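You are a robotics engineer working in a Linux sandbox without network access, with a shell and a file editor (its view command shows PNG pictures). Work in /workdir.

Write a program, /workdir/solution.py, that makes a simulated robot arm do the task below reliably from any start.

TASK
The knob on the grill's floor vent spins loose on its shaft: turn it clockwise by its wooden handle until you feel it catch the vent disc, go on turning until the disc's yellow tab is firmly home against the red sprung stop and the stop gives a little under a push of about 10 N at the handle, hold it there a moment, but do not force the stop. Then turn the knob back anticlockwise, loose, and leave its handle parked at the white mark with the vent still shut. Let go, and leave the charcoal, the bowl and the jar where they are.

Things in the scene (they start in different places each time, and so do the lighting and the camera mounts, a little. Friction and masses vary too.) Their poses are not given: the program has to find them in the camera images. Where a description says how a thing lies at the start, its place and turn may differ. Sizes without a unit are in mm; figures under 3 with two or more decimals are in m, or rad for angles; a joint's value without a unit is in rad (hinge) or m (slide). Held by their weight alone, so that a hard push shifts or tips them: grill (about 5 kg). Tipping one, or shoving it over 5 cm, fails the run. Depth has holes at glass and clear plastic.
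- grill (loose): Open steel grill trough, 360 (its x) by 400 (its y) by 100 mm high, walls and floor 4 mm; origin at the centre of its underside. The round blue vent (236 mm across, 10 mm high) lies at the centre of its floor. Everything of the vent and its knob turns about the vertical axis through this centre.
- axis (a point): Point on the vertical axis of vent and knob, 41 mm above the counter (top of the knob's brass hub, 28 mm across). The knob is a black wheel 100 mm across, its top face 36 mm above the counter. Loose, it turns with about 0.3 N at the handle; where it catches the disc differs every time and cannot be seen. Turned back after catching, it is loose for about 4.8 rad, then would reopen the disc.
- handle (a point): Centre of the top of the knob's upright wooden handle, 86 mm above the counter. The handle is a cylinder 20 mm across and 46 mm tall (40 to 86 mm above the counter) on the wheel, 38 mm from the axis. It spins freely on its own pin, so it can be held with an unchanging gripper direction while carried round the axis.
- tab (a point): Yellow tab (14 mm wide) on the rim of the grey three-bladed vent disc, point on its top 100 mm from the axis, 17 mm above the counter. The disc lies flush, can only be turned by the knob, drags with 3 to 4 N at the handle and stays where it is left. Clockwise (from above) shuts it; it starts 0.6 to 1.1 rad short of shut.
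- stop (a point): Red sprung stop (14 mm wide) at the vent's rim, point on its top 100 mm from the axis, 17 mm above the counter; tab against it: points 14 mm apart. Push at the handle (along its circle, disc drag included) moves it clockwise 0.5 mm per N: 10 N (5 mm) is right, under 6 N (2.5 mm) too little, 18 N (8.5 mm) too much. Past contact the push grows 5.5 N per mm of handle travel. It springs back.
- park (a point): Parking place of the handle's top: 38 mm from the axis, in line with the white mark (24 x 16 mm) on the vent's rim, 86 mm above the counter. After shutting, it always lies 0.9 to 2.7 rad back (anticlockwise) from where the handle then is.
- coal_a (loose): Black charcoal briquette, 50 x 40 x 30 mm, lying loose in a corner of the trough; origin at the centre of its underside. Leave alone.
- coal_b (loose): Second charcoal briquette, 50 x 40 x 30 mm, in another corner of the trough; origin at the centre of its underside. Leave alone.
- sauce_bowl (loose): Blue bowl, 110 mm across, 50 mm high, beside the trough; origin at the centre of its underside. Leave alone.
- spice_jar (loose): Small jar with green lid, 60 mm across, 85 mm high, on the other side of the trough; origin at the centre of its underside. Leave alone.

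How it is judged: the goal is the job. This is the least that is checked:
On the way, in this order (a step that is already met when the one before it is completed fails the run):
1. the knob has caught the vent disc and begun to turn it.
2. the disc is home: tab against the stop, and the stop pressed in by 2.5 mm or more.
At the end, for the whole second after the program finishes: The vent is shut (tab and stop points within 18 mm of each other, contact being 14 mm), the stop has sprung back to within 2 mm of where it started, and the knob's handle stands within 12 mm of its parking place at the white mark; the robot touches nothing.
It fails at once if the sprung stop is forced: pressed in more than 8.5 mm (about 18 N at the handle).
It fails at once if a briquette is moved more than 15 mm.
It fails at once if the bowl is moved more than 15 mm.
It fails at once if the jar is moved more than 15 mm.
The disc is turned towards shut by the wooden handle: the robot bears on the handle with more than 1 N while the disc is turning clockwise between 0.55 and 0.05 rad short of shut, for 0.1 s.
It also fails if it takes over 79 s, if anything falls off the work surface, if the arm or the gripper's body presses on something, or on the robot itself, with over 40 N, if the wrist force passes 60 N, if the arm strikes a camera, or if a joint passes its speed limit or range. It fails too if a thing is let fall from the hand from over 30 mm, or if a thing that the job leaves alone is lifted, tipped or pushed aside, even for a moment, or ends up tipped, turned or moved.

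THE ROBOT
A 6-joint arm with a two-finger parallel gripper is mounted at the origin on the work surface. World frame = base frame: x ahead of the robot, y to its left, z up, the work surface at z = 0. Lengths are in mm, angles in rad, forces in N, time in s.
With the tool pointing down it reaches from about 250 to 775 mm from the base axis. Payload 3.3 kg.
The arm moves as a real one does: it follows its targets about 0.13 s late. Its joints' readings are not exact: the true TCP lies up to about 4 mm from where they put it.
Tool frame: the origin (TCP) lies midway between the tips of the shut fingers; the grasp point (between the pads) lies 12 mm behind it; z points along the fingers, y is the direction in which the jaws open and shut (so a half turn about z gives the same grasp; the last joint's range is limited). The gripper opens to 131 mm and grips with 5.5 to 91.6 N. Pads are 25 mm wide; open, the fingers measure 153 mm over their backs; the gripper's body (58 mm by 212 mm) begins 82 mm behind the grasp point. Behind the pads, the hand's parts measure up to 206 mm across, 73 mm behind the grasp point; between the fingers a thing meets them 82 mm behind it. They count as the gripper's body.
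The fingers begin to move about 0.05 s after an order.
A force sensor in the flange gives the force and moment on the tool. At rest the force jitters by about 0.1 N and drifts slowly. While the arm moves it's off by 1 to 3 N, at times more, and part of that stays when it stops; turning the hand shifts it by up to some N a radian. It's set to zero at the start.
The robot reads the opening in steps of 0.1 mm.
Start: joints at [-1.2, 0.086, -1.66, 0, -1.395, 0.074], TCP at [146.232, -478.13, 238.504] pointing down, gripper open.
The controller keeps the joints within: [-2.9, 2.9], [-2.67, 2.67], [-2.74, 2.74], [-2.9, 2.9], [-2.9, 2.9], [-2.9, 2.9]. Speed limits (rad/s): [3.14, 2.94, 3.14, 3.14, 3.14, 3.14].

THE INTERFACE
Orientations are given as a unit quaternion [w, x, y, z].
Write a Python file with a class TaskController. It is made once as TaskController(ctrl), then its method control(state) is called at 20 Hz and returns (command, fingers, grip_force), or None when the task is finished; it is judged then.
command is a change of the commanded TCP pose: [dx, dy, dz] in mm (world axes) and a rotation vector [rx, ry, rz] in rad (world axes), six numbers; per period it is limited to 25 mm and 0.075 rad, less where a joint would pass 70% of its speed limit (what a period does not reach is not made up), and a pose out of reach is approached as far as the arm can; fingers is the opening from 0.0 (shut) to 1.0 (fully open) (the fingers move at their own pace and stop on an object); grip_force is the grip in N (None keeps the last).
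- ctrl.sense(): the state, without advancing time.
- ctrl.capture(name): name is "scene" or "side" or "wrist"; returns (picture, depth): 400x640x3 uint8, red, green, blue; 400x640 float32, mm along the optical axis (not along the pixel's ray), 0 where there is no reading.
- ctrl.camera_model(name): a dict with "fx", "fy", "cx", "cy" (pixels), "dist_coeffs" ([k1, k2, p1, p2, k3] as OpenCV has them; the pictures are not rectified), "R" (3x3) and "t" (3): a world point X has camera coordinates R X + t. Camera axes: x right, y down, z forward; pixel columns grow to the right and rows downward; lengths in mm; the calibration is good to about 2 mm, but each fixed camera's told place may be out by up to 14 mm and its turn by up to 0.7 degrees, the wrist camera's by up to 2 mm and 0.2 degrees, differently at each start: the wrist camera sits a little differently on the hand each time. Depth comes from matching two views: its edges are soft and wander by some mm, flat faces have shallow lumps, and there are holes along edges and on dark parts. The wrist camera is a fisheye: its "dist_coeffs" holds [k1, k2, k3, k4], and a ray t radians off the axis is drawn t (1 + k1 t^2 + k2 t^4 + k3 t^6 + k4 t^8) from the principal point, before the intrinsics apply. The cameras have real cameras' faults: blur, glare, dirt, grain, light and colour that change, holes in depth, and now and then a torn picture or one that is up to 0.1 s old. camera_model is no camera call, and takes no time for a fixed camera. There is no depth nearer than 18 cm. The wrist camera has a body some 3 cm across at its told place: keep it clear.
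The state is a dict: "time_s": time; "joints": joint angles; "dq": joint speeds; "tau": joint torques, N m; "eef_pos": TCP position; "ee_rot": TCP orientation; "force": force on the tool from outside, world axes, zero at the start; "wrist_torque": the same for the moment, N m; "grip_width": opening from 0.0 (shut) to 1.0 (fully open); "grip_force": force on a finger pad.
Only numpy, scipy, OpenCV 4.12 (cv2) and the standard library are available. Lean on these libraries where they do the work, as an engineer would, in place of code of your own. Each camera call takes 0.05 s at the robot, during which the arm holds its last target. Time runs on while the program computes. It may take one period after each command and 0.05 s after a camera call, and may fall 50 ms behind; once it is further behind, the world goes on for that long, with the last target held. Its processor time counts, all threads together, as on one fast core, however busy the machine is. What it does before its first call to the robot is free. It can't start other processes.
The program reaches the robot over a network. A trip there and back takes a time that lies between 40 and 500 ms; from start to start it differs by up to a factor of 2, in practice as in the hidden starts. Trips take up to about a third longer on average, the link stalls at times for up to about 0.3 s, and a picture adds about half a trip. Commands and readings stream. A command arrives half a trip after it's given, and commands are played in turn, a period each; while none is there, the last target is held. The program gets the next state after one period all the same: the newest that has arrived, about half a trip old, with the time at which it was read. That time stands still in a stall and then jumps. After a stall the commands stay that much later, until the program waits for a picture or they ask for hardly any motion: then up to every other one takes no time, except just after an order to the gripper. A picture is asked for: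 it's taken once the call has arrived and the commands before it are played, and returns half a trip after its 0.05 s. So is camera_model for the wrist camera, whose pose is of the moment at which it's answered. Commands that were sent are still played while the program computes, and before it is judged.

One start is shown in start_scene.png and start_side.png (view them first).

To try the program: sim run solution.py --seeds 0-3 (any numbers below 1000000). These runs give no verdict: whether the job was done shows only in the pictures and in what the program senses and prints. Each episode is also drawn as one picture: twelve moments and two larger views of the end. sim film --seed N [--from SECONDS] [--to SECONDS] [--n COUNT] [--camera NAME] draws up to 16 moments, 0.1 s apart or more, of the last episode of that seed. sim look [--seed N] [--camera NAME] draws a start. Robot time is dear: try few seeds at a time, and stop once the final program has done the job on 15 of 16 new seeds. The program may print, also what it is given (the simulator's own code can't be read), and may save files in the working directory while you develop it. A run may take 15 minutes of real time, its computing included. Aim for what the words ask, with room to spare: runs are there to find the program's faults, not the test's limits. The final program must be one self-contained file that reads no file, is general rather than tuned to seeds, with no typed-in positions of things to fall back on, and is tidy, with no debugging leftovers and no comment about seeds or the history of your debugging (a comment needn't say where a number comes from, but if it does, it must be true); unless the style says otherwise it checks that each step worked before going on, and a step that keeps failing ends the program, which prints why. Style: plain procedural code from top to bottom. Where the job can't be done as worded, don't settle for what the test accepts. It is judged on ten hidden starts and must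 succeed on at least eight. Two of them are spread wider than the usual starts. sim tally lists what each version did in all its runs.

```bash
cd /workdir; ls -la; sim --help; python3 -V; nproc
```

View /workdir/start_scene.png

View /workdir/start_side.png

```text
total 620
drwxr-xr-x  3 agent agent   4096 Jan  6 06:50 .
drwxr-xr-x 23 root  root    4096 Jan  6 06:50 ..
drwxr-xr-x  2 agent agent   4096 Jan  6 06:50 pics
-rw-r--r--  1 agent agent 351847 Jan  1  1970 start_scene.png
-rw-r--r--  1 agent agent 266436 Jan  1  1970 start_side.png
usage: sim [-h] {run,look,film,tally} ...

positional arguments:
  {run,look,film,tally}

options:
  -h, --help            show this help message and exit
Python 3.13.15
4
```

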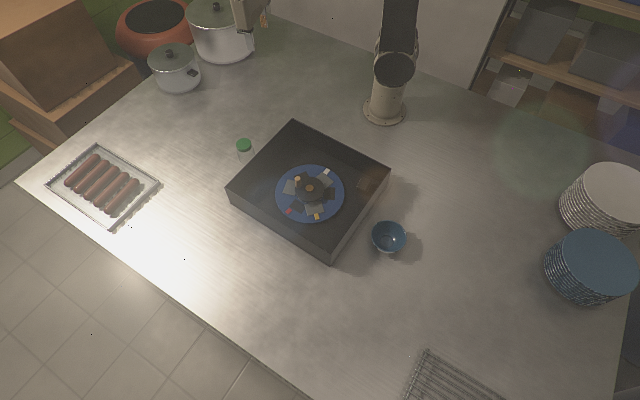

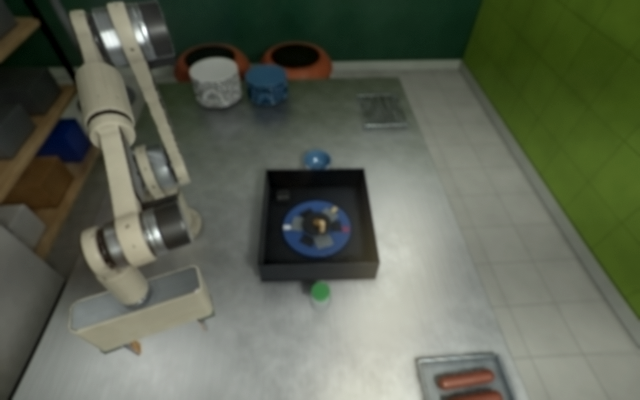

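```bash
cd /workdir; for c in run look film tally; do sim $c --help; done; ls pics; sim look --seed 1 --camera wrist; sim look --seed 2; sim look --seed 3
```

```text
usage: sim run [-h] [--seeds SEEDS] [--film] program

positional arguments:
  program

options:
  -h, --help     show this help message and exit
  --seeds SEEDS
  --film
usage: sim look [-h] [--seed SEED] [--camera CAMERA]

options:
  -h, --help       show this help message and exit
  --seed SEED
  --camera CAMERA
usage: sim film [-h] [--seed SEED] [--from START] [--to STOP] [--n N]
                [--camera CAMERA]

options:
  -h, --help       show this help message and exit
  --seed SEED
  --from START
  --to STOP
  --n N
  --camera CAMERA
usage: sim tally [-h] [program]

positional arguments:
  program

options:
  -h, --help  show this help message and exit
picture: /workdir/pics/look_1.png
picture: /workdir/pics/look_2.png
picture: /workdir/pics/look_3.png
```

View /workdir/pics/look_1.png

View /workdir/pics/look_2.png

View /workdir/pics/look_3.png

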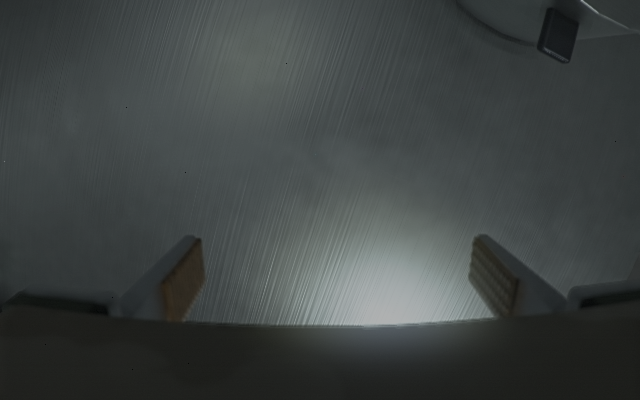

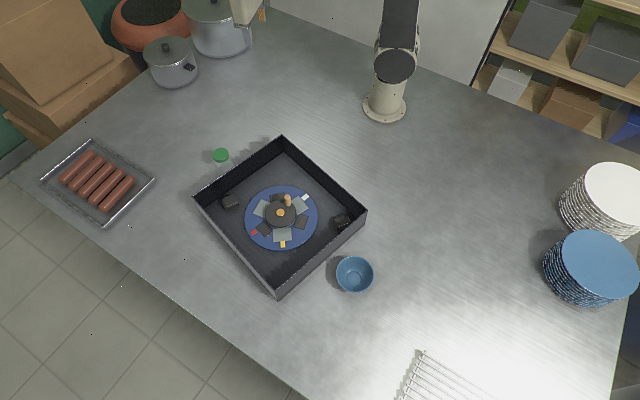

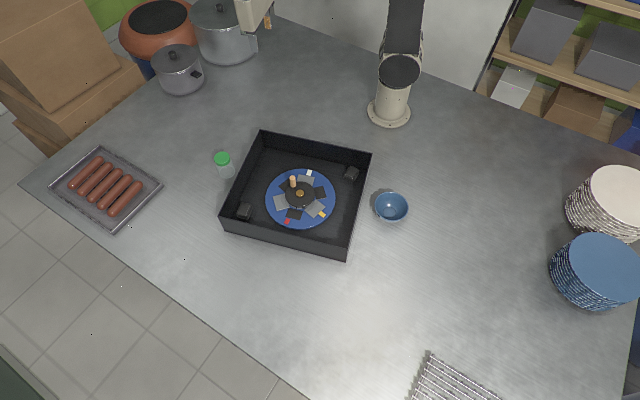

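```bash
cd /workdir; mkdir -p d; cat > probe0.py <<'E'
import numpy as np, pickle, time, os
class TaskController:
    def __init__(s, ctrl): s.c=ctrl
    def control(s, st):
        print(st)
        D={'st':st}
        for n in ('scene','side','wrist'):
            D[n]=(s.c.capture(n), s.c.camera_model(n)); print(n, D[n][1], s.c.sense()['time_s'])
        k=len(os.listdir('/workdir/d'))
        pickle.dump(D,open(f'/workdir/d/p0_{time.time_ns()}.pkl','wb'))
        return None
E
sim run probe0.py --seeds 0-1; ls d
```

```text
seed 0: ran (2.17 s)
  peaks (forces smoothed over 0.04 s; joint_speed as a share of its limit): {'wrist_N': 0.03, 'joint_speed': 0.0}
  printed:
    {'time_s': 0.0, 'joints': array([-1.20001542e+00,  8.64854191e-02, -1.66076176e+00,  1.16796393e-04,
           -1.39519817e+00,  7.39600547e-02]), 'dq': array([ 8.03121749e-04, -3.19848207e-04, -1.14698278e-03, -5.17912517e-04,
           -1.66976504e-03, -6.46559003e-05]), 'tau': array([ 1.90331589e-03, -2.83999320e+01,  1.90756352e+01, -9.59589538e-01,
           -1.53094196e-02,  1.69640658e-03]), 'eef_pos': array([ 146.18430445, -477.91750746,  238.09170891]), 'ee_rot': array([-2.76182411e-04,  8.03884869e-01, -5.94784778e-01, -3.29847763e-04]), 'force': array([0., 0., 0.]), 'wrist_torque': array([-7.9998681e-05, -1.1256070e-03,  6.8089138e-04]), 'grip_force': 0.0, 'grip_width': 1.0002744320780608}
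    scene {'fx': 366.73, 'fy': 366.79, 'cx': 320.78, 'cy': 191.74, 'dist_coeffs': array([-3.283e-02,  3.659e-02, -2.300e-04,  3.000e-05, -1.260e-02]), 'R': array([[-0.48486885,  0.87449809,  0.01246131],
           [ 0.73998385,  0.41779837, -0.52713226],
           [-0.46618247, -0.24636885, -0.84969188]]), 't': array([ 221.57642597, -328.24837738, 1461.3730232 ])} 0.175
    side {'fx': 355.1333333333333, 'fy': 355.1333333333333, 'cx': 319.5, 'cy': 199.5, 'dist_coeffs': array([-0.05,  0.06,  0.  ,  0.  ,  0.  ]), 'R': array([[ 0.99164683, -0.12794804, -0.01630518],
           [-0.10873076, -0.76123647, -0.63929388],
           [ 0.0693843 ,  0.63572662, -0.76878962]]), 't': array([-490.53944188,  115.52053226, 1240.91404425])} 0.425
    wrist {'fx': 419.3, 'fy': 419.0, 'cx': 319.5, 'cy': 199.5, 'dist_coeffs': array([-0.012,  0.   ,  0.   ,  0.   ]), 'R': array([[-9.56300100e-01, -2.92386850e-01, -2.20302506e-04],
           [-2.82482381e-01,  9.23710904e-01,  2.58769917e-01],
           [-7.54574249e-02,  2.47523929e-01, -9.65938964e-01]]), 't': array([ 10.78940053, 449.58845519, 556.56891386])} 0.8
seed 1: ran (2.0 s)
  peaks (forces smoothed over 0.04 s; joint_speed as a share of its limit): {'wrist_N': 0.03, 'joint_speed': 0.0}
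  printed:
    {'time_s': 0.0, 'joints': array([-1.19999672e+00,  8.65025550e-02, -1.66078784e+00,  9.81845254e-05,
           -1.39519288e+00,  7.40095121e-02]), 'dq': array([-1.42436771e-04,  3.46704604e-04, -9.45311453e-04, -5.73954232e-06,
            9.61429166e-04,  1.12842181e-03]), 'tau': array([ 2.81835776e-03, -2.84054653e+01,  1.90777236e+01, -9.58962891e-01,
           -1.06465699e-02,  3.93800891e-03]), 'eef_pos': array([ 146.18368927, -477.90782184,  238.0719763 ]), 'ee_rot': array([-2.78544927e-04,  8.03876684e-01, -5.94795827e-01, -3.50785253e-04]), 'force': array([0., 0., 0.]), 'wrist_torque': array([0.01304643, 0.00869712, 0.00491604]), 'grip_force': 0.0, 'grip_width': 1.0002744320780608}
    scene {'fx': 366.73, 'fy': 366.79, 'cx': 320.78, 'cy': 191.74, 'dist_coeffs': array([-3.283e-02,  3.659e-02, -2.300e-04,  3.000e-05, -1.260e-02]), 'R': array([[-0.52288612,  0.85236102, -0.00841397],
           [ 0.73789058,  0.44767773, -0.50507637],
           [-0.42674067, -0.27030601, -0.86303364]]), 't': array([ 263.54811045, -363.50649806, 1436.88810476])} 0.15
    side {'fx': 355.1333333333333, 'fy': 355.1333333333333, 'cx': 319.5, 'cy': 199.5, 'dist_coeffs': array([-0.05,  0.06,  0.  ,  0.  ,  0.  ]), 'R': array([[ 0.99633869, -0.08509577, -0.00824202],
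           [-0.07033755, -0.76108797, -0.6448238 ],
           [ 0.04859888,  0.64304262, -0.76428682]]), 't': array([-484.92917811,  101.9366752 , 1249.40606256])} 0.3583
    wrist {'fx': 419.3, 'fy': 419.0, 'cx': 319.5, 'cy': 199.5, 'dist_coeffs': array([-0.012,  0.   ,  0.   ,  0.   ]), 'R': array([[-9.56300084e-01, -2.92386903e-01, -2.20116817e-04],
           [-2.82482395e-01,  9.23710930e-01,  2.58769811e-01],
           [-7.54575792e-02,  2.47523771e-01, -9.65938992e-01]]), 't': array([ 10.79017638, 449.58830416, 556.56997879])} 0.65
2 run
p0_1799218286201698755.pkl
p0_1799218287452572690.pkl
```

```bash
cd /workdir; cat > v0.py <<'E'
import pickle,glob,numpy as np,cv2
def project(cam,P):
    P=np.asarray(P,float); X=P.reshape(-1,3)@cam['R'].T+cam['t']
    K=np.array([[cam['fx'],0,cam['cx']],[0,cam['fy'],cam['cy']],[0,0,1]])
    d=np.asarray(cam['dist_coeffs'],float)
    if len(d)==4: uv=cv2.fisheye.projectPoints(X[None],np.zeros(3),np.zeros(3),K,d)[0]
    else: uv=cv2.projectPoints(X,np.zeros(3),np.zeros(3),K,d)[0]
    return uv.reshape(P.shape[:-1]+(2,))
def plan(img,cam,c,half,step,z):
    g=np.arange(-half,half+1e-6,step)
    X,Y=np.meshgrid(c[0]+g,c[1]-g)
    uv=project(cam,np.dstack([X,Y,np.full_like(X,z)])).astype(np.float32)
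    return cv2.remap(img,uv[...,0],uv[...,1],cv2.INTER_LINEAR)
if __name__=='__main__':
  out=[]
  for f in sorted(glob.glob('d/p0*')):
    D=pickle.load(open(f,'rb'))
    out.append(np.hstack([plan(D[n][0][0],D[n][1],(500,0),450,2,14) for n in('scene','side')]))
  cv2.imwrite('o.png',np.vstack(out)[...,::-1])
E
python3 v0.py
```

View /workdir/o.png

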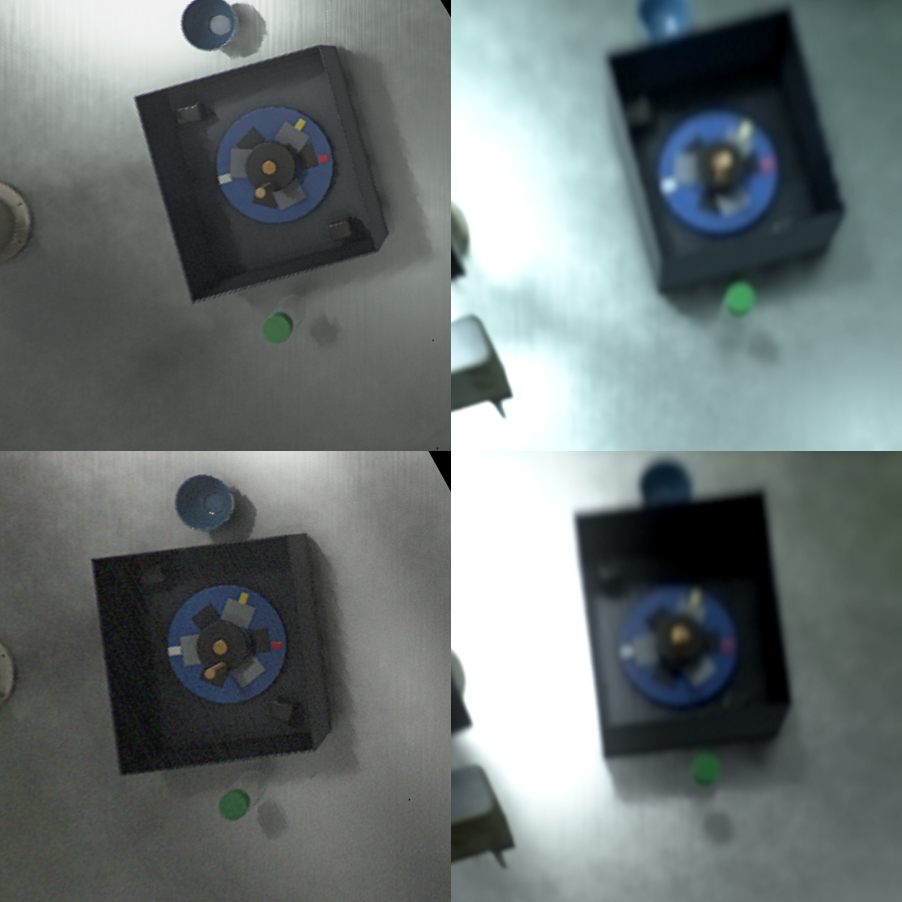

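```bash
cd /workdir; cat > probe1.py <<'E'
import numpy as np, pickle, time, cv2
from scipy.spatial.transform import Rotation as Rot
def project(cam,P):
    P=np.asarray(P,float); X=P.reshape(-1,3)@cam['R'].T+cam['t']
    K=np.array([[cam['fx'],0,cam['cx']],[0,cam['fy'],cam['cy']],[0,0,1]])
    d=np.asarray(cam['dist_coeffs'],float)
    if len(d)==4: uv=cv2.fisheye.projectPoints(X[None],np.zeros(3),np.zeros(3),K,d)[0]
    else: uv=cv2.projectPoints(X,np.zeros(3),np.zeros(3),K,d)[0]
    return uv.reshape(P.shape[:-1]+(2,))
def plan(img,cam,c,half,step,z):
    g=np.arange(-half,half+1e-6,step)
    X,Y=np.meshgrid(c[0]+g,c[1]+g)
    uv=project(cam,np.dstack([X,Y,np.full_like(X,z)])).astype(np.float32)
    return cv2.remap(img,uv[...,0],uv[...,1],cv2.INTER_LINEAR),X,Y
def coarse(img,cam):
    p,X,Y=plan(cv2.GaussianBlur(img,(0,0),1),cam,(500,0),500,5,14); p=p.astype(np.float32)
    b=(p[...,2]-p[...,0])/(p.sum(2)+30)
    g=np.arange(-150,151,5); r=np.hypot(*np.meshgrid(g,g))
    T=((r>80)&(r<118)).astype(np.float32)
    s=cv2.matchTemplate(b,T,cv2.TM_CCOEFF_NORMED); _,m,_,l=cv2.minMaxLoc(s)
    return np.array([X[0,l[0]+30],Y[l[1]+30,0]]),m
class TaskController:
    def __init__(s, ctrl): s.c=ctrl; s.g=None
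    def control(s, st):
        s.st=st
        if s.g is None: s.g=s.run()
        return next(s.g,None)
    def move(s,p,R,v=250,f=1.0):
        d=np.array(p)-s.p; w=(R*s.R.inv()).as_rotvec()
        n=int(max(np.linalg.norm(d)/v,np.linalg.norm(w)/0.7,0.3)*20*1.5)
        u=np.diff((1-np.cos(np.linspace(0,np.pi,n+1)))/2)
        for k in u: yield np.r_[d*k,w*k],f,None
        s.p=np.array(p,float); s.R=R
        for k in range(10): yield np.zeros(6),f,None
    def run(s):
        c=s.c; s.p=s.st['eef_pos'].copy(); s.R=Rot.from_quat(s.st['ee_rot'],scalar_first=True)
        D={}
        for n in('scene','side'):
            D[n]=(c.capture(n),c.camera_model(n)); print(coarse(D[n][0][0],D[n][1]))
        a,_=coarse(D['scene'][0][0],D['scene'][1])
        R=Rot.from_euler('x',np.pi); D['a']=a; D['w']=[]
        for dx,z in((-20,230),(-20,170),(-20,120)):
            yield from s.move([a[0]+dx,a[1],z],R)
            D['w'].append((c.capture('wrist'),c.camera_model('wrist'),c.sense()))
            st=c.sense(); print(st['time_s'],s.p,st['eef_pos'].round(2),st['force'].round(2),st['joints'].round(2))
        pickle.dump(D,open(f'/workdir/d/p1_{time.time_ns()}.pkl','wb'))
E
sim run probe1.py --seeds 0-5; cat > v1.py <<'E'
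from v0 import *
out=[]
for f in sorted(glob.glob('d/p1*')):
    D=pickle.load(open(f,'rb'))
    out.append(np.hstack([w[0][0] for w in D['w']]))
cv2.imwrite('o.png',np.vstack(out[:3])[...,::-1]);cv2.imwrite('o2.png',np.vstack(out[3:])[...,::-1])
E
python3 v1.py
```

View /workdir/o.png

View /workdir/o2.png

```text
seed 0: ran (9.14 s)
  peaks (forces smoothed over 0.04 s; joint_speed as a share of its limit): {'wrist_N': 1.94, 'joint_speed': 0.22}
  printed:
    (array([505.,  65.]), 0.7165480256080627)
    (array([510.,  55.]), 0.5690438747406006)
    5.1083 [485.  65. 230.] [485.2   64.91 230.31] [-9.45 -4.72  0.16] [ 0.21  0.06 -1.7   0.   -1.37  0.21]
    6.4333 [485.  65. 170.] [485.1   64.7  170.23] [-9.06 -4.29  0.07] [ 0.21  0.1  -1.79 -0.   -1.25  0.21]
    7.775 [485.  65. 120.] [485.12  64.72 120.42] [-8.94 -4.28 -0.01] [ 0.21  0.15 -1.85 -0.   -1.14  0.21]
seed 1: ran (9.45 s)
  peaks (forces smoothed over 0.04 s; joint_speed as a share of its limit): {'wrist_N': 1.97, 'joint_speed': 0.21}
  printed:
    (array([600., 120.]), 0.6937721967697144)
    (array([585., 100.]), 0.5254598259925842)
    5.5667 [580. 120. 230.] [579.98 119.86 230.34] [2.06 6.71 0.45] [ 0.27  0.32 -1.4   0.   -1.42  0.27]
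    6.8333 [580. 120. 170.] [580.04 119.75 170.16] [2.02 6.63 0.11] [ 0.27  0.36 -1.49 -0.   -1.3   0.27]
    8.1 [580. 120. 120.] [579.87 119.7  119.86] [2.11 6.43 0.45] [ 0.27  0.4  -1.55 -0.   -1.2   0.27]
seed 2: ran (8.84 s)
  peaks (forces smoothed over 0.04 s; joint_speed as a share of its limit): {'wrist_N': 1.96, 'joint_speed': 0.19}
  printed:
    (array([610., -40.]), 0.6741262674331665)
    (array([630., -50.]), 0.31292131543159485)
    4.9083 [590. -40. 230.] [590.   -40.22 230.37] [-0.16  2.23  0.05] [-0.01  0.32 -1.4   0.   -1.42 -0.01]
    6.2 [590. -40. 170.] [590.01 -40.16 170.13] [-0.06  2.49  0.22] [-0.01  0.35 -1.49  0.   -1.3  -0.01]
    7.4833 [590. -40. 120.] [589.83 -40.16 119.85] [-0.68  2.47  0.19] [-0.01  0.39 -1.55  0.   -1.2  -0.01]
seed 3: ran (7.99 s)
  peaks (forces smoothed over 0.04 s; joint_speed as a share of its limit): {'wrist_N': 1.94, 'joint_speed': 0.2}
  printed:
    (array([525., -70.]), 0.7161921262741089)
    (array([520., -75.]), 0.6350353956222534)
    4.275 [505. -70. 230.] [505.17 -70.24 230.4 ] [-1.89 -0.04 -0.06] [-0.07  0.11 -1.65  0.   -1.38 -0.07]
    5.4667 [505. -70. 170.] [505.08 -70.17 170.3 ] [-2.    0.31 -0.25] [-0.07  0.15 -1.74  0.   -1.25 -0.07]
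    6.6583 [505. -70. 120.] [505.07 -70.18 120.36] [-2.19  0.34  0.14] [-0.07  0.2  -1.79  0.   -1.15 -0.07]
seed 4: ran (8.8 s)
  peaks (forces smoothed over 0.04 s; joint_speed as a share of its limit): {'wrist_N': 1.89, 'joint_speed': 0.2}
  printed:
    (array([560.,   0.]), 0.649757444858551)
    (array([560.,   0.]), 0.5711890459060669)
    4.8833 [540.   0. 230.] [ 5.4001e+02 -1.9000e-01  2.3044e+02] [ 4.39 -1.79 -0.04] [ 0.07  0.19 -1.56  0.   -1.39  0.07]
    6.1667 [540.   0. 170.] [ 5.4004e+02 -2.2000e-01  1.7022e+02] [ 4.73 -1.18 -0.14] [ 0.07  0.23 -1.65 -0.   -1.26  0.07]
    7.45 [540.   0. 120.] [ 5.4008e+02 -2.9000e-01  1.2034e+02] [ 4.66 -1.8   0.24] [ 0.07  0.27 -1.71 -0.   -1.16  0.07]
seed 5: ran (8.63 s, 0.07 s of it while the program computed)
  peaks (forces smoothed over 0.04 s; joint_speed as a share of its limit): {'wrist_N': 1.92, 'joint_speed': 0.22}
  printed:
    (array([490.,  20.]), 0.6753312349319458)
    (array([490.,  35.]), 0.577519416809082)
    4.775 [470.  20. 230.] [470.13  19.83 230.55] [-2.35 -3.63  0.25] [ 0.12  0.01 -1.75  0.   -1.37  0.12]
    6.0333 [470.  20. 170.] [470.09  19.88 170.24] [-1.87 -3.54 -0.13] [ 0.12  0.06 -1.84  0.   -1.24  0.12]
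    7.2833 [470.  20. 120.] [470.15  19.73 120.51] [-2.32 -3.69 -0.12] [ 0.12  0.1  -1.9  -0.   -1.13  0.12]
seed 0 drawn, picture: /workdir/pics/film_8_0.png
seed 1 drawn, picture: /workdir/pics/film_8_1.png
seed 2 drawn, picture: /workdir/pics/film_8_2.png
seed 3 drawn, picture: /workdir/pics/film_8_3.png
seed 4 drawn, picture: /workdir/pics/film_8_4.png
seed 5 drawn, picture: /workdir/pics/film_8_5.png
6 run
```

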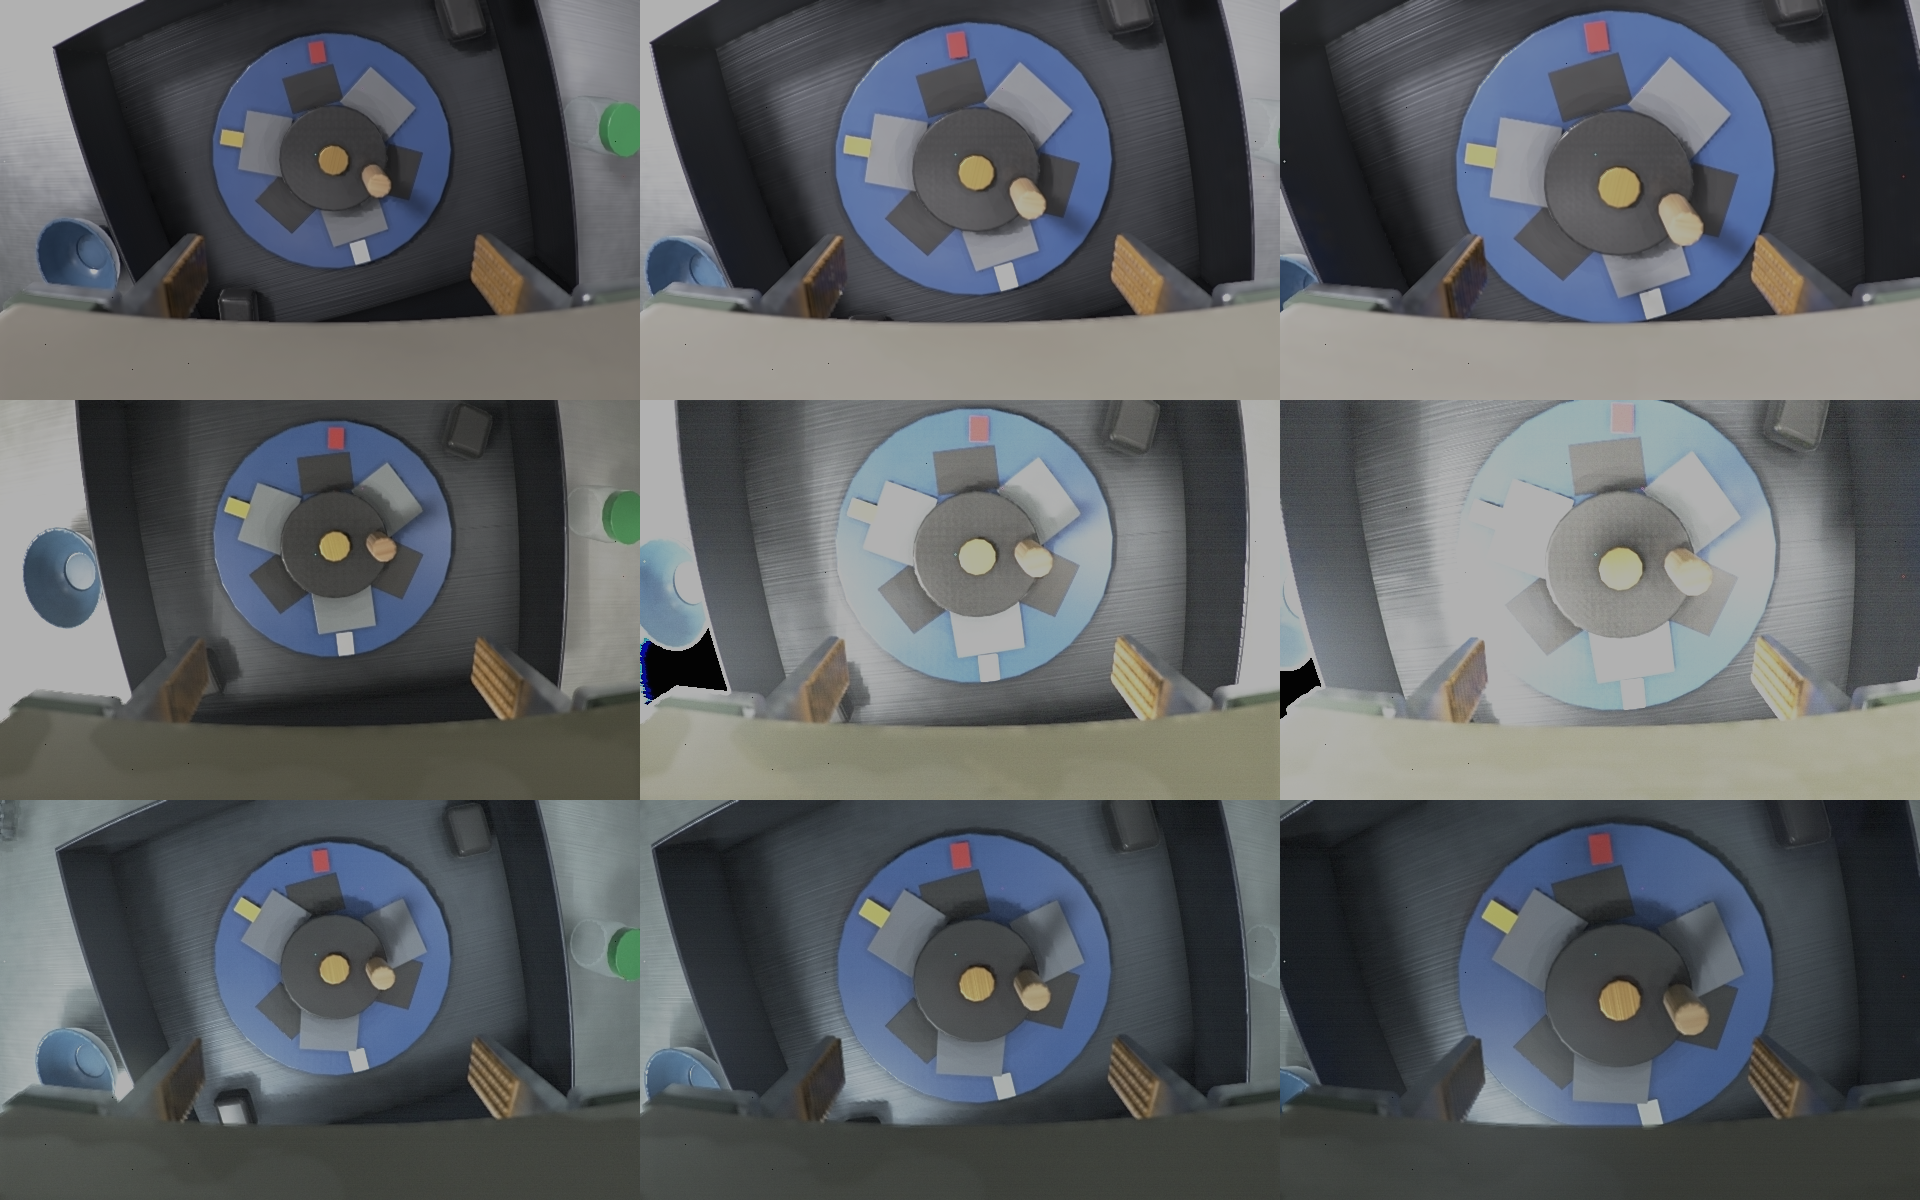

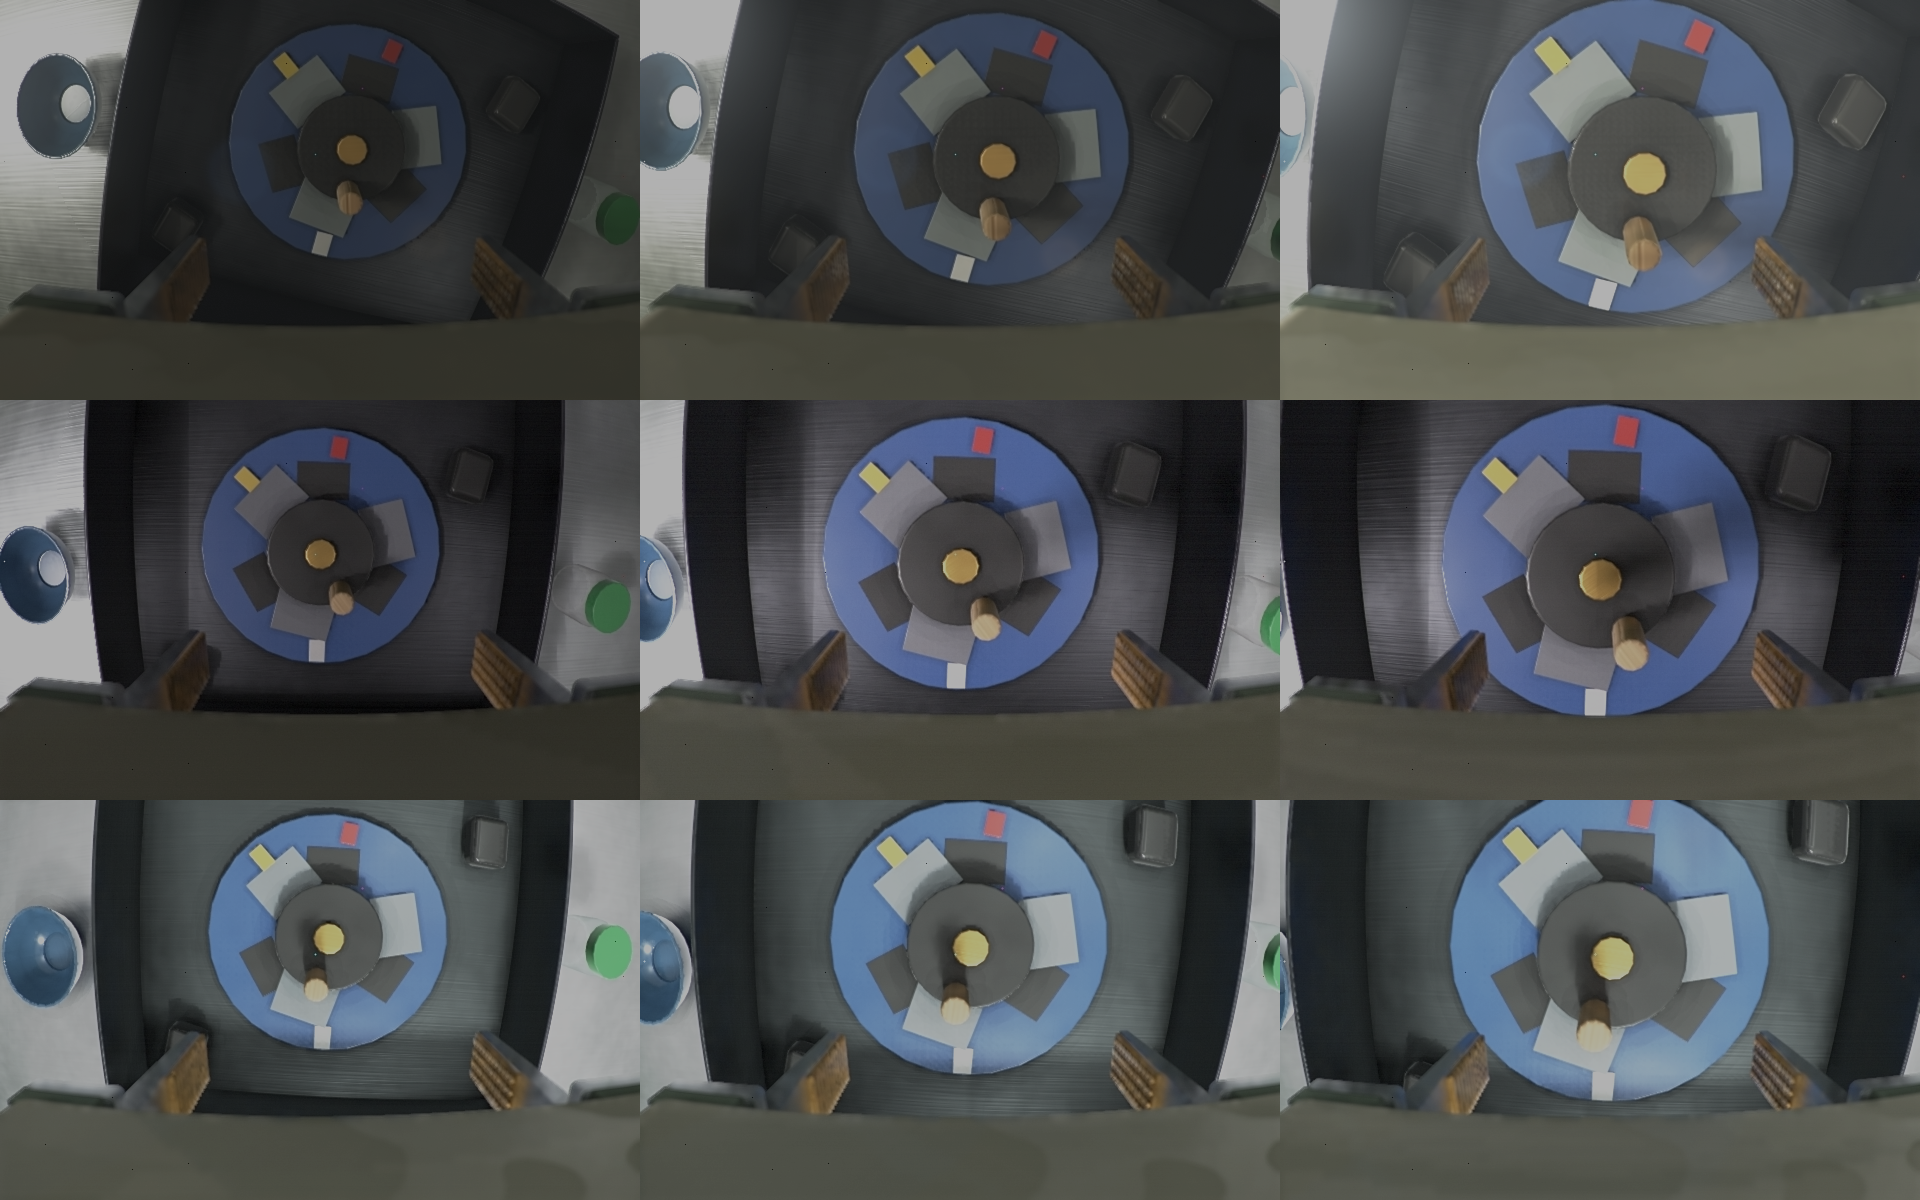

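```bash
cd /workdir; cat > per.py <<'E'
import numpy as np, cv2
from scipy.optimize import least_squares
from scipy.ndimage import gaussian_filter1d, uniform_filter1d
def unit(a): return np.stack([np.cos(a),np.sin(a)],-1)
def wrap(a): return (a+np.pi)%(2*np.pi)-np.pi
def project(cam, xy, z):
    pts = np.column_stack([xy.reshape(-1, 2), np.full(xy.size // 2, float(z))]) @ cam["R"].T + cam["t"]
    K = np.array([[cam["fx"], 0, cam["cx"]], [0, cam["fy"], cam["cy"]], [0, 0, 1.0]])
    d = np.asarray(cam["dist_coeffs"], float)
    lens = cv2.fisheye.projectPoints if len(d) == 4 else cv2.projectPoints
    return lens(pts[None], np.zeros(3), np.zeros(3), K, d)[0].reshape(xy.shape).astype(np.float32)
def sample(view, xy, z):
    img, cam = view
    return cv2.remap(img, project(cam, xy, z), None, cv2.INTER_LINEAR, borderMode=cv2.BORDER_REPLICATE)
def grid(c, half, step):
    g = np.arange(-half, half + step / 2, step)
    return np.dstack(np.meshgrid(c[0] + g, c[1] + g))
def warmth(rgb): return (rgb[..., 0] - rgb[..., 2]) / (rgb.sum(-1) + 30)
def best_ring(field, xy, step, inner, outer, margin):
    r = np.linalg.norm(grid((0, 0), round((outer + margin)/step)*step, step), axis=-1)
    score = cv2.matchTemplate(field, ((r >= inner) & (r <= outer)).astype(np.float32), cv2.TM_CCOEFF_NORMED)
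    _, top, _, (i, j) = cv2.minMaxLoc(score)
    return xy[j + len(r) // 2, i + len(r) // 2], top
def fit_circle(view, c, radius, z, span, angles=np.arange(0, 2*np.pi, np.pi/36)):
    u = unit(angles)
    for _ in range(2):
        r = radius + np.arange(-span, span + .01, .25)
        rgb = sample(view, c + u[:, None] * r[:, None], z)
        edge = np.linalg.norm(gaussian_filter1d(rgb, 2, axis=1, order=1), axis=-1)
        pts = c + u * r[edge.argmax(1), None]
        fit = least_squares(lambda p: np.linalg.norm(pts - p[:2], axis=1) - p[2], [*c, radius], loss="cauchy", f_scale=.4)
        c = fit.x[:2]
    return c, fit.x[2], np.mean(np.abs(fit.fun) < .8)
ANG=np.arange(0,2*np.pi,np.pi/720)
def find_block(view, axis, z, radii, width, colour):
    rgb = sample(view, axis + unit(ANG)[:, None] * radii[:, None], z)
    prof = np.median(colour(rgb),axis=1)
    n = int(round(width / radii.mean() / ANG[1]))|1
    box = uniform_filter1d(prof, n, mode="wrap")
    side = uniform_filter1d(prof, n//2|1, mode="wrap")
    score = box - np.maximum(np.roll(side, n*7//8), np.roll(side, -(n*7//8)))
    k=score.argmax()
    slope = gaussian_filter1d(prof, 2, order=1, mode="wrap")
    near = (k + np.arange(-n//3, n//3+1))
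    edges = slope[(near - n//2) % len(ANG)] - slope[(near + n//2) % len(ANG)]
    w=np.maximum(edges-edges.max()/2,0)
    rival=score[np.abs(wrap(ANG-ANG[k]))>.25].max()
    return wrap((near@w)/w.sum()*ANG[1]), score[k], rival
red=lambda c:(c[...,0]-c[...,1])/(c.sum(-1)+30)
yellow=lambda c:(np.minimum(c[...,0],c[...,1])-c[...,2])/(c.sum(-1)+30)
white=lambda c:np.log(c.min(-1)+10)
E
cat > v2.py <<'E'
from per import *
import glob,pickle,time
np.set_printoptions(precision=2,suppress=True)
out=[]
for f in sorted(glob.glob('d/p1*')):
    D=pickle.load(open(f,'rb')); row=[]
    for (img,dep),cam,st in D['w']:
        t=time.process_time()
        v=(img.astype(np.float32),cam)
        xy=grid(D['a'],190,3); c,s=best_ring(-warmth(sample(v,xy,10)),xy,3,80,118,24)
        rim=fit_circle(v,c,118,10,7)
        hub=fit_circle(v,rim[0],14,41,4)
        wh=fit_circle(v,rim[0],50,36,4)
        ax=hub[0]
        xy=grid(ax,60,1); w=warmth(sample(v,xy,86))
        a=np.arange(0,2*np.pi,.02)
        print(round(s,2),'rim',rim[0],np.r_[rim[1:]],'hub',hub[0]-rim[0],np.r_[hub[1:]],'wheel',wh[0]-rim[0],np.r_[wh[1:]])
        rr=np.arange(94,107.,2)
        print('     stop %.3f %.2f %.2f'%find_block(v,ax,17,rr,14,red),'tab %.3f %.2f %.2f'%find_block(v,ax,17,rr,14,yellow),'mark %.3f %.2f %.2f'%find_block(v,ax,11,np.arange(98,113.,2),16,white),time.process_time()-t)
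        row.append(np.hstack([sample(v,grid(ax,125,1),17),cv2.resize(np.dstack([np.clip(w*600+100,0,255)]*3),(251,251))]))
    out.append(np.hstack(row)); print()
cv2.imwrite('o.png',np.vstack(out)[...,::-1].astype(np.uint8))
E
python3 v2.py
```

View /workdir/o.png

```text
0.69 rim [520.96 -71.81] [118.66   0.96] hub [0.31 0.12] [13.15  1.  ] wheel [1.52 0.33] [48.9   0.64]
     stop 0.144 0.28 0.07 tab 1.387 0.29 0.16 mark -2.857 0.80 0.28 0.10069842699999998
0.68 rim [520.86 -71.97] [118.95   0.99] hub [0.61 0.13] [13.2  1. ] wheel [ 1.73 -0.03] [48.79  0.62]
     stop 0.145 0.25 0.05 tab 1.387 0.26 0.17 mark -2.857 0.65 0.26 0.08857758100000002
0.68 rim [520.74 -72.04] [119.41   0.9 ] hub [0.9  0.15] [13.2  1. ] wheel [2.04 0.17] [48.89  0.56]
     stop 0.144 0.24 0.06 tab 1.388 0.25 0.19 mark -2.857 0.75 0.26 0.12144830399999984

0.69 rim [513.58  62.51] [118.21   0.97] hub [ 0.22 -0.07] [13.32  1.  ] wheel [0.35 0.36] [49.05  0.76]
     stop -0.021 0.30 0.06 tab 1.204 0.28 0.18 mark -3.020 0.84 0.23 0.09743223500000031
0.58 rim [513.29  62.3 ] [118.6    0.97] hub [ 0.35 -0.05] [13.74  1.  ] wheel [ 0.7  -0.06] [49.35  0.72]
     stop -0.021 0.16 0.07 tab -0.017 0.11 0.11 mark -3.018 0.37 0.11 0.05946646999999983
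0.39 rim [513.38  62.3 ] [119.19   0.76] hub [ 0.44 -0.18] [13.76  1.  ] wheel [ 0.99 -0.04] [49.24  0.75]
     stop -0.022 0.07 0.04 tab -3.017 0.05 0.05 mark -3.017 0.17 0.03 0.14154441099999993

0.63 rim [587.09 117.22] [117.97   0.92] hub [0.29 0.3 ] [13.26  1.  ] wheel [0.24 0.59] [49.08  0.75]
     stop 0.123 0.27 0.06 tab 0.985 0.27 0.17 mark -2.878 0.63 0.29 0.12694802100000002
0.62 rim [586.87 117.15] [118.22   0.9 ] hub [0.5  0.32] [13.23  1.  ] wheel [0.39 0.43] [49.07  0.79]
     stop 0.123 0.29 0.05 tab 0.984 0.29 0.18 mark -2.878 0.65 0.27 0.12775008900000007
0.61 rim [586.9  117.26] [118.55   0.79] hub [0.6  0.24] [13.18  1.  ] wheel [0.47 0.26] [49.03  0.71]
     stop 0.124 0.30 0.05 tab 0.986 0.29 0.18 mark -2.878 0.67 0.25 0.14411010099999988

0.63 rim [615.43 -58.6 ] [118.04   0.97] hub [0.08 0.29] [13.27  1.  ] wheel [0.3  0.43] [49.26  0.76]
     stop -0.404 0.26 0.08 tab 0.662 0.25 0.14 mark 2.884 0.82 0.19 0.12750241699999965
0.62 rim [615.14 -58.6 ] [118.23   0.97] hub [0.26 0.35] [13.3  1. ] wheel [0.65 0.62] [49.18  0.74]
     stop -0.404 0.27 0.08 tab 0.662 0.26 0.14 mark 2.885 0.83 0.17 0.12779633100000032
0.62 rim [615.15 -58.62] [118.57   0.92] hub [0.36 0.59] [13.43  1.  ] wheel [0.78 0.84] [49.15  0.74]
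     stop -0.404 0.24 0.04 tab 0.661 0.23 0.14 mark 2.887 0.64 0.15 0.14036749999999998

0.69 rim [491.3   29.92] [118.18   0.99] hub [0.25 0.07] [13.23  1.  ] wheel [0.43 0.65] [48.9   0.79]
     stop -0.178 0.31 0.09 tab 0.782 0.29 0.17 mark 3.104 0.88 0.24 0.1355126710000003
0.7 rim [490.83  29.92] [118.28   0.97] hub [0.4 0.1] [13.24  1.  ] wheel [0.49 0.55] [48.8   0.81]
     stop -0.178 0.30 0.06 tab 0.782 0.28 0.19 mark 3.106 0.73 0.23 0.09259838099999929
0.68 rim [491.05  29.97] [118.47   0.89] hub [0.56 0.13] [13.21  0.99] wheel [0.74 0.04] [49.1   0.78]
     stop -0.178 0.31 0.06 tab 0.783 0.29 0.19 mark 3.106 0.81 0.21 0.13807241000000037

0.68 rim [575.25   2.4 ] [117.71   1.  ] hub [ 0.06 -0.05] [13.32  1.  ] wheel [-0.27 -0.52] [48.8   0.64]
     stop -0.195 0.22 0.07 tab 0.689 0.28 0.14 mark 3.085 0.60 0.29 0.13627760700000024
0.64 rim [575.03   2.15] [117.75   1.  ] hub [ 0.18 -0.01] [13.33  1.  ] wheel [-0.06 -0.33] [48.64  0.67]
     stop -0.194 0.21 0.07 tab 0.690 0.27 0.13 mark 3.085 0.53 0.27 0.08107183299999932
0.57 rim [575.22   2.3 ] [117.96   0.86] hub [0.25 0.  ] [13.29  1.  ] wheel [ 0.08 -0.23] [48.58  0.62]
     stop -0.195 0.20 0.07 tab 0.689 0.26 0.13 mark 3.086 0.41 0.27 0.13754874500000014
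```

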